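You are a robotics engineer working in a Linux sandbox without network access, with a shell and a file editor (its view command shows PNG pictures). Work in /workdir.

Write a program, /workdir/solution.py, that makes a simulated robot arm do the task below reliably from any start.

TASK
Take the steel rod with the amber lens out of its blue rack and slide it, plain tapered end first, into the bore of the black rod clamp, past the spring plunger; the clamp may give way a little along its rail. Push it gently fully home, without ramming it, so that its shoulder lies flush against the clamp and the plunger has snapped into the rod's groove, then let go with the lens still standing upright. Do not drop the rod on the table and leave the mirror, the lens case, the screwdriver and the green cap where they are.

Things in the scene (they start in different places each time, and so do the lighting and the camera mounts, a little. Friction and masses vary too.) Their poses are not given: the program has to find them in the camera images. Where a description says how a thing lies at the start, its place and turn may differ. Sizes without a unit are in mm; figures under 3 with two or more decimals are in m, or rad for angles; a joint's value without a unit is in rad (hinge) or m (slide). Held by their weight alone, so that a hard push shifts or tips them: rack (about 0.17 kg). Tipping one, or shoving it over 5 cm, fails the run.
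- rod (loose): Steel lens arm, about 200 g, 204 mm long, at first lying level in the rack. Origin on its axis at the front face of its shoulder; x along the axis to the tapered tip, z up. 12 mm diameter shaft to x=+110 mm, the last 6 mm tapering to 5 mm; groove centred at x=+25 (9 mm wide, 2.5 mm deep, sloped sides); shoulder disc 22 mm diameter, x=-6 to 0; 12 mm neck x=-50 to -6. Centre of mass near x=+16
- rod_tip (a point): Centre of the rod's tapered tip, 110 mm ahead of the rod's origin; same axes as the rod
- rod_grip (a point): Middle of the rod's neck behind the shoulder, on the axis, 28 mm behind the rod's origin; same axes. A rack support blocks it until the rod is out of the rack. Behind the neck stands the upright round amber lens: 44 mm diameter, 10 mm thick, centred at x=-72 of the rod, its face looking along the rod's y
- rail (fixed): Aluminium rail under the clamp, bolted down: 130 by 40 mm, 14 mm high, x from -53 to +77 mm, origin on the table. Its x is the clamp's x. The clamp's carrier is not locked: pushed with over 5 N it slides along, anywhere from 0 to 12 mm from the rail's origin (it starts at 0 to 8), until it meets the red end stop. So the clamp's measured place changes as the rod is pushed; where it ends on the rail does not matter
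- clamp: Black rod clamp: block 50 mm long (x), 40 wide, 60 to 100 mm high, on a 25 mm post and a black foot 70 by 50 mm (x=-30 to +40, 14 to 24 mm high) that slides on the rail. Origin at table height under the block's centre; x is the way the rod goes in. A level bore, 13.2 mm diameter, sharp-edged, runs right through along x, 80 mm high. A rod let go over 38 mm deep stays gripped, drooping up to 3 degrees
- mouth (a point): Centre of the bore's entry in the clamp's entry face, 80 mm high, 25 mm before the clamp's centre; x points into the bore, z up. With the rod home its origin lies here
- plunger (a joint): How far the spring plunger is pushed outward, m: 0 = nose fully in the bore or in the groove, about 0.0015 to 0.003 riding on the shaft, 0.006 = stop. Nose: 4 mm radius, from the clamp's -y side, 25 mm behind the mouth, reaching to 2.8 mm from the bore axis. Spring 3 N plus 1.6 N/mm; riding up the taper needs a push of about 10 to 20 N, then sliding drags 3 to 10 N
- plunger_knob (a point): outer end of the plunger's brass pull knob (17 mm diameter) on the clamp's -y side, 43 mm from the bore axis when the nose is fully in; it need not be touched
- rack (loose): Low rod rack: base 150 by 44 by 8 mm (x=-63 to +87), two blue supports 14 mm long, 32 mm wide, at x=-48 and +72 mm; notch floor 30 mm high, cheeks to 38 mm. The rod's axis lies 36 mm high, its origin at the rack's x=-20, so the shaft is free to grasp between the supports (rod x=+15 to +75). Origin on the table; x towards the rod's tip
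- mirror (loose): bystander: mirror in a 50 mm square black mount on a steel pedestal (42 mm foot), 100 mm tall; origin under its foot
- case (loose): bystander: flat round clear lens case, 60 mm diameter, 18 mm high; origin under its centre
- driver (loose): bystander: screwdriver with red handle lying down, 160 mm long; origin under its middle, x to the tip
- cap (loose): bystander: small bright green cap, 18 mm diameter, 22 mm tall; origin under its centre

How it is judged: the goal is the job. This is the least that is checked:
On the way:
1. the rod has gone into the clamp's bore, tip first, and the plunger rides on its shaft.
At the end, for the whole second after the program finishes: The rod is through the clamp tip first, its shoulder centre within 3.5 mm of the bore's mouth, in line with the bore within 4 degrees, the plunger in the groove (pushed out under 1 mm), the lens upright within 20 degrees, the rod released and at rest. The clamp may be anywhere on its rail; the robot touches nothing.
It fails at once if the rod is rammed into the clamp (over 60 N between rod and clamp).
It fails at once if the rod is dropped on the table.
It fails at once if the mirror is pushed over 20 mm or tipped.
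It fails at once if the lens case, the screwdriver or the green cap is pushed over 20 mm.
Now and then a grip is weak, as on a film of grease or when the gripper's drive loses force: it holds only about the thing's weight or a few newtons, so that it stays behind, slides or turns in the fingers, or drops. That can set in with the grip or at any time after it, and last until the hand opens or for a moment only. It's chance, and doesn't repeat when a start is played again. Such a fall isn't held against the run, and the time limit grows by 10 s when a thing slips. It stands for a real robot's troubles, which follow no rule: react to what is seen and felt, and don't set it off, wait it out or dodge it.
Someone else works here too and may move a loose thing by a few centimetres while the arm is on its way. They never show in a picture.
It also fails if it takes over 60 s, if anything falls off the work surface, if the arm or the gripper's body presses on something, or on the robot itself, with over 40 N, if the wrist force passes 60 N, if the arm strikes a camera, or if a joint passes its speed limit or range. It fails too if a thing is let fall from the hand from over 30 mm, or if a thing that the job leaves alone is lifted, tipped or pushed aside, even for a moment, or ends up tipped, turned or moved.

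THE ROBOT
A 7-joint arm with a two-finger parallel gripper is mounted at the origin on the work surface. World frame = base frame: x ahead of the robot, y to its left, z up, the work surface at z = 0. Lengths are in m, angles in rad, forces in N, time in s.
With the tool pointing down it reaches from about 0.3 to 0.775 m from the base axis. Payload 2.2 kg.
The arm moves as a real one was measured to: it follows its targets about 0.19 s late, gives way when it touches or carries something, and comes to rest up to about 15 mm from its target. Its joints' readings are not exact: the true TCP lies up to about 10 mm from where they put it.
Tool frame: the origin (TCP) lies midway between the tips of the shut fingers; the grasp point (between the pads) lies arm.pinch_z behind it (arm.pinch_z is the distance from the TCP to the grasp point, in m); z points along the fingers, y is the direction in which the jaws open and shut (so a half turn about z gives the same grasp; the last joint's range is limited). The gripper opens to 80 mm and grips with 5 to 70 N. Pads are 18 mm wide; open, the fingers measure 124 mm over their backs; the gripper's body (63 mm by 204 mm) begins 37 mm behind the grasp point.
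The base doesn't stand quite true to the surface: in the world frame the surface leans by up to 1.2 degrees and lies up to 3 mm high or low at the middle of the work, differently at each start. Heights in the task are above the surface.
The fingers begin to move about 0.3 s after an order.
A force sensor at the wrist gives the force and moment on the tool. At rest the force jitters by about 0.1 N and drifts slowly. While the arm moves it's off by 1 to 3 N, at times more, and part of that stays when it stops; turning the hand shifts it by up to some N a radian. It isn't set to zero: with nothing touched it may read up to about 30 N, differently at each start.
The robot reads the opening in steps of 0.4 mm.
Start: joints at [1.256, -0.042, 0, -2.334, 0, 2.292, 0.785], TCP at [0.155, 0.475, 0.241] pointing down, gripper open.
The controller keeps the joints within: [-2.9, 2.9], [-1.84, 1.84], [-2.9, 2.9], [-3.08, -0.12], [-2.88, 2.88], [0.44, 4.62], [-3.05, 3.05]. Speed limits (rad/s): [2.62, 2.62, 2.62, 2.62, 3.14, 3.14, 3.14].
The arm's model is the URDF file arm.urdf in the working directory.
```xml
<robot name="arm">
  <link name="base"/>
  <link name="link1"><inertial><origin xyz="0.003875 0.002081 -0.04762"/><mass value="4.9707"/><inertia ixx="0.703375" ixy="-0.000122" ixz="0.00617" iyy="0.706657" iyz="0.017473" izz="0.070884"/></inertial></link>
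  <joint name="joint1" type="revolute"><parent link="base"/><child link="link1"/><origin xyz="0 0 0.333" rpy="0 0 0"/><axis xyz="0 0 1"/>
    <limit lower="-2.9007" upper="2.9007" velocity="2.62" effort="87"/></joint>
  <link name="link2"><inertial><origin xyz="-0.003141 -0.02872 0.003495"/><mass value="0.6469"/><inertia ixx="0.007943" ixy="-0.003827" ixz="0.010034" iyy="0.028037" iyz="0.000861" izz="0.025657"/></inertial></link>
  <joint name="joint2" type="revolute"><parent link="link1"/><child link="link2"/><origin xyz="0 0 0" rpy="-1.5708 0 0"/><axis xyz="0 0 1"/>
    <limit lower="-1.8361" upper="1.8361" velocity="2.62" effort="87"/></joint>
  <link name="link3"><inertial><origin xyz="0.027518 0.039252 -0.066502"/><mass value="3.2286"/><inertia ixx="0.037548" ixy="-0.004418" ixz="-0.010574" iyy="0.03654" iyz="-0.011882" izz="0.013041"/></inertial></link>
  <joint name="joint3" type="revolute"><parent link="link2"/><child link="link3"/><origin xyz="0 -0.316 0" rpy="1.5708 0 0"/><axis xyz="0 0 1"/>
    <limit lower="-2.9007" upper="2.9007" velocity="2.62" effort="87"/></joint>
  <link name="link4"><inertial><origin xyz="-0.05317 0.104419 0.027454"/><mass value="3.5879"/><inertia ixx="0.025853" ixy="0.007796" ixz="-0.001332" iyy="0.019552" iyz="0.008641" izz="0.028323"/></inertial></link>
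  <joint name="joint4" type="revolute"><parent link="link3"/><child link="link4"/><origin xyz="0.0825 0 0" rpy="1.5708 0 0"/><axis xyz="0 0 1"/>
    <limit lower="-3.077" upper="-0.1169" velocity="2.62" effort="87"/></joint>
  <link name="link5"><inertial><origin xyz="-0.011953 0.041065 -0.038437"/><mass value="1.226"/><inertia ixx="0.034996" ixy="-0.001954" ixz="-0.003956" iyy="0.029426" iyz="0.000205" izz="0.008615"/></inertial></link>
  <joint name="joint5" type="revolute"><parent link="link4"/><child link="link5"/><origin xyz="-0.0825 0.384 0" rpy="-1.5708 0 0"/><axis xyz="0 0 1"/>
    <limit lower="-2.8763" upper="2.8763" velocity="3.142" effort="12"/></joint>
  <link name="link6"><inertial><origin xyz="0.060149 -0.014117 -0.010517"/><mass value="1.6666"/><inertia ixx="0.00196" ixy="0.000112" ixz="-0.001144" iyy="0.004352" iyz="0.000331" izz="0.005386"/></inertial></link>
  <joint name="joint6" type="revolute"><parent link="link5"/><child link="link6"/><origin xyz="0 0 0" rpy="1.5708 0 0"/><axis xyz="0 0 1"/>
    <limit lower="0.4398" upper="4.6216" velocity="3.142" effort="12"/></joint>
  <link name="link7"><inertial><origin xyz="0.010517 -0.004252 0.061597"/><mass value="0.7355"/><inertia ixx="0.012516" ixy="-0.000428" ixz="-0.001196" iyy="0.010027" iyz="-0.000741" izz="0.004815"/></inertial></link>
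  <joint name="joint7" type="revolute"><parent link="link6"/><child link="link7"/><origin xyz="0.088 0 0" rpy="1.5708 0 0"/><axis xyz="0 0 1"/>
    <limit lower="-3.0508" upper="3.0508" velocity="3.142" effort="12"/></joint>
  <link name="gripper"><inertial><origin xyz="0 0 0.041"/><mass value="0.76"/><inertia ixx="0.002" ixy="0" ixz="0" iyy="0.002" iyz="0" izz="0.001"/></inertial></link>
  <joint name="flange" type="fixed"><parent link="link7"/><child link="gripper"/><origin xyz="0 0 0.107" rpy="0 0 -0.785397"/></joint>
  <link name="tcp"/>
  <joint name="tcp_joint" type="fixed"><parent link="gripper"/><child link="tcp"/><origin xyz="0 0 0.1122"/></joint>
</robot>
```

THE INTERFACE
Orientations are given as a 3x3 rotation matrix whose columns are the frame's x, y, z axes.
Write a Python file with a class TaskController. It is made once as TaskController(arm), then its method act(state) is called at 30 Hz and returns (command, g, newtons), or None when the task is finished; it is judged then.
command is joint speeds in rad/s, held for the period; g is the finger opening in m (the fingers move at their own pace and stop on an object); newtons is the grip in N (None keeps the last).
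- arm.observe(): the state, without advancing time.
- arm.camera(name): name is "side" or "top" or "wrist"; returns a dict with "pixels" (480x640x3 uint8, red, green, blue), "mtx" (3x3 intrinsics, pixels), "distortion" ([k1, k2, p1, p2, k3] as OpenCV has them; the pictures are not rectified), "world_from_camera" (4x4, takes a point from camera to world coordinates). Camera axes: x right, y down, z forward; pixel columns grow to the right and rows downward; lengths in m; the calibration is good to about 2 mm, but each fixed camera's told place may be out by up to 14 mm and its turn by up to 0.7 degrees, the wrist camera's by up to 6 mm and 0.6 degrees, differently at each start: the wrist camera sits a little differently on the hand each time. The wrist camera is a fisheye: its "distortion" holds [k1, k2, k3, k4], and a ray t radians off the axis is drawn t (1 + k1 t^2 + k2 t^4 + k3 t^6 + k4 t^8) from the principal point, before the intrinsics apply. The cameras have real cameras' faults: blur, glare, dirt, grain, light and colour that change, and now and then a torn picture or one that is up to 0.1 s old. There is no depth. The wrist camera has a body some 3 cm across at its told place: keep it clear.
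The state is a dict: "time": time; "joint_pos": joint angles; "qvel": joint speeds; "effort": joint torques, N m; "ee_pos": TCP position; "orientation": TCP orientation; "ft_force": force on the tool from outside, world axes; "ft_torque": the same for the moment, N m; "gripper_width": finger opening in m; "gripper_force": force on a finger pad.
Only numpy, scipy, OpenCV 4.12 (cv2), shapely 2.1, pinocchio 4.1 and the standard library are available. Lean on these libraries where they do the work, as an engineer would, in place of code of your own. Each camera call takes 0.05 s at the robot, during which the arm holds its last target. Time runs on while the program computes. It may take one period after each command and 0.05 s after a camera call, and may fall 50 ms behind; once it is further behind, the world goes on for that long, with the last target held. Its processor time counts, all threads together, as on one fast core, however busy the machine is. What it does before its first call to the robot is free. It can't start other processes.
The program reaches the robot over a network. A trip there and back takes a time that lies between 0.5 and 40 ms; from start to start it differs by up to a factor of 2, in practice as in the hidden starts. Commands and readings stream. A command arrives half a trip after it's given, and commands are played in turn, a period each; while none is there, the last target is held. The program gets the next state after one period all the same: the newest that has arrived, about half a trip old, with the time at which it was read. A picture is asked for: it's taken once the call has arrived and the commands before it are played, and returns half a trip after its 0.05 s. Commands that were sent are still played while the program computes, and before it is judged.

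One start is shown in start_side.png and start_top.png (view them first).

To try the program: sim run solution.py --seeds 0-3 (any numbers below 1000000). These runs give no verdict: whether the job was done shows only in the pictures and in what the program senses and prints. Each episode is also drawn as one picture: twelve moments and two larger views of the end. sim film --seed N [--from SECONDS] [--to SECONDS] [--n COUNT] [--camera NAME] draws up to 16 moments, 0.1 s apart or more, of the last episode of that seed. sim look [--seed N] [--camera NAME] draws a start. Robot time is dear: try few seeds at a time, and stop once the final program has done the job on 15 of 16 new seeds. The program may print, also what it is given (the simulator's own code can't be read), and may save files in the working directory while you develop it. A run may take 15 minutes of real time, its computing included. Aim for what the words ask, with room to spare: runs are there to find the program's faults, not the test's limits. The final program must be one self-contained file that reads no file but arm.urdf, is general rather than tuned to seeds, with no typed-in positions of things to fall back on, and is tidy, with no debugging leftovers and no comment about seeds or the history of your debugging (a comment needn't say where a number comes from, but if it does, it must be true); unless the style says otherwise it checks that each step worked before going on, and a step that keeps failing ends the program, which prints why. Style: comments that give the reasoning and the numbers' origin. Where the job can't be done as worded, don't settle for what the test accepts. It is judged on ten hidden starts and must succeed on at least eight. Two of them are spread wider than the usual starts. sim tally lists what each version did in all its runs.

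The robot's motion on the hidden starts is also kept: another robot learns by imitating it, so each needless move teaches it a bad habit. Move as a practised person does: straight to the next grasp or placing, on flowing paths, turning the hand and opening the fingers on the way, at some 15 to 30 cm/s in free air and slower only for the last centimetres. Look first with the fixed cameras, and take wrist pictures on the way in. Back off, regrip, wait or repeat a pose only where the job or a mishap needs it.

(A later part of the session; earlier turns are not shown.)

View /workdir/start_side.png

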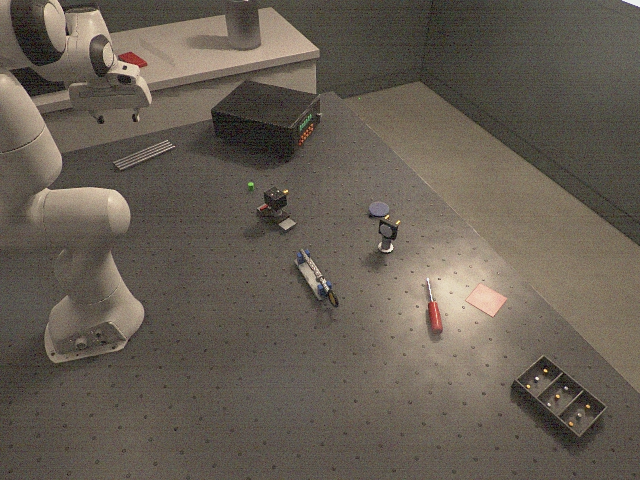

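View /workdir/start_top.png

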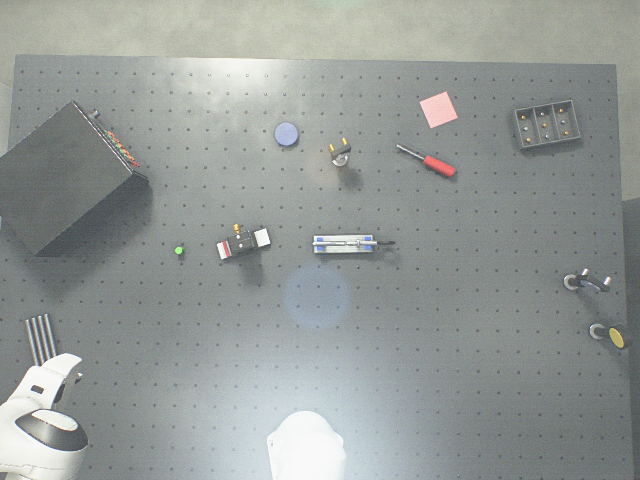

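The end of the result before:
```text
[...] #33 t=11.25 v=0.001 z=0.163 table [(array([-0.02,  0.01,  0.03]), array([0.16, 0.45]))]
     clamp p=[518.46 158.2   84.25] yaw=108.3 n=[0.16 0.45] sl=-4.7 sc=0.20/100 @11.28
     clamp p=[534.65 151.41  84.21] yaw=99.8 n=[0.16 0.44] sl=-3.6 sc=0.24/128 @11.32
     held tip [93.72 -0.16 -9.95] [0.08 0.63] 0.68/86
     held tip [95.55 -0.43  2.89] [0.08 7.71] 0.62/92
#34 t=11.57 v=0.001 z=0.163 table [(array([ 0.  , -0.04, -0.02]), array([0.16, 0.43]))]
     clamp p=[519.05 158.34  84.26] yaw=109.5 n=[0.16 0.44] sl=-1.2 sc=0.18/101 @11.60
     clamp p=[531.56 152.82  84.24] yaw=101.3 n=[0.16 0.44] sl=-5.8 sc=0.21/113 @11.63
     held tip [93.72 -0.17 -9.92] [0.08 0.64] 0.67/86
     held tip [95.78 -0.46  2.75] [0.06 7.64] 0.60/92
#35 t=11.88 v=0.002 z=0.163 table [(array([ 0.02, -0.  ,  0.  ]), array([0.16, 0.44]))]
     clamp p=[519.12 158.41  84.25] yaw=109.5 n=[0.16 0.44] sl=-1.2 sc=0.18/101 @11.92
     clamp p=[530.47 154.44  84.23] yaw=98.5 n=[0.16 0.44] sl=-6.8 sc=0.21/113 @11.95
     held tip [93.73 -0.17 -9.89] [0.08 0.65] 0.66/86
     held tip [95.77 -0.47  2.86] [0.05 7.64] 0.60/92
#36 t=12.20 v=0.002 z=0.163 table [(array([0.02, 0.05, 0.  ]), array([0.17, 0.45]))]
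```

View /workdir/p.png

```bash
cd /workdir; python rep.py 1 2 7.2 >/dev/null
```

View /workdir/m.png

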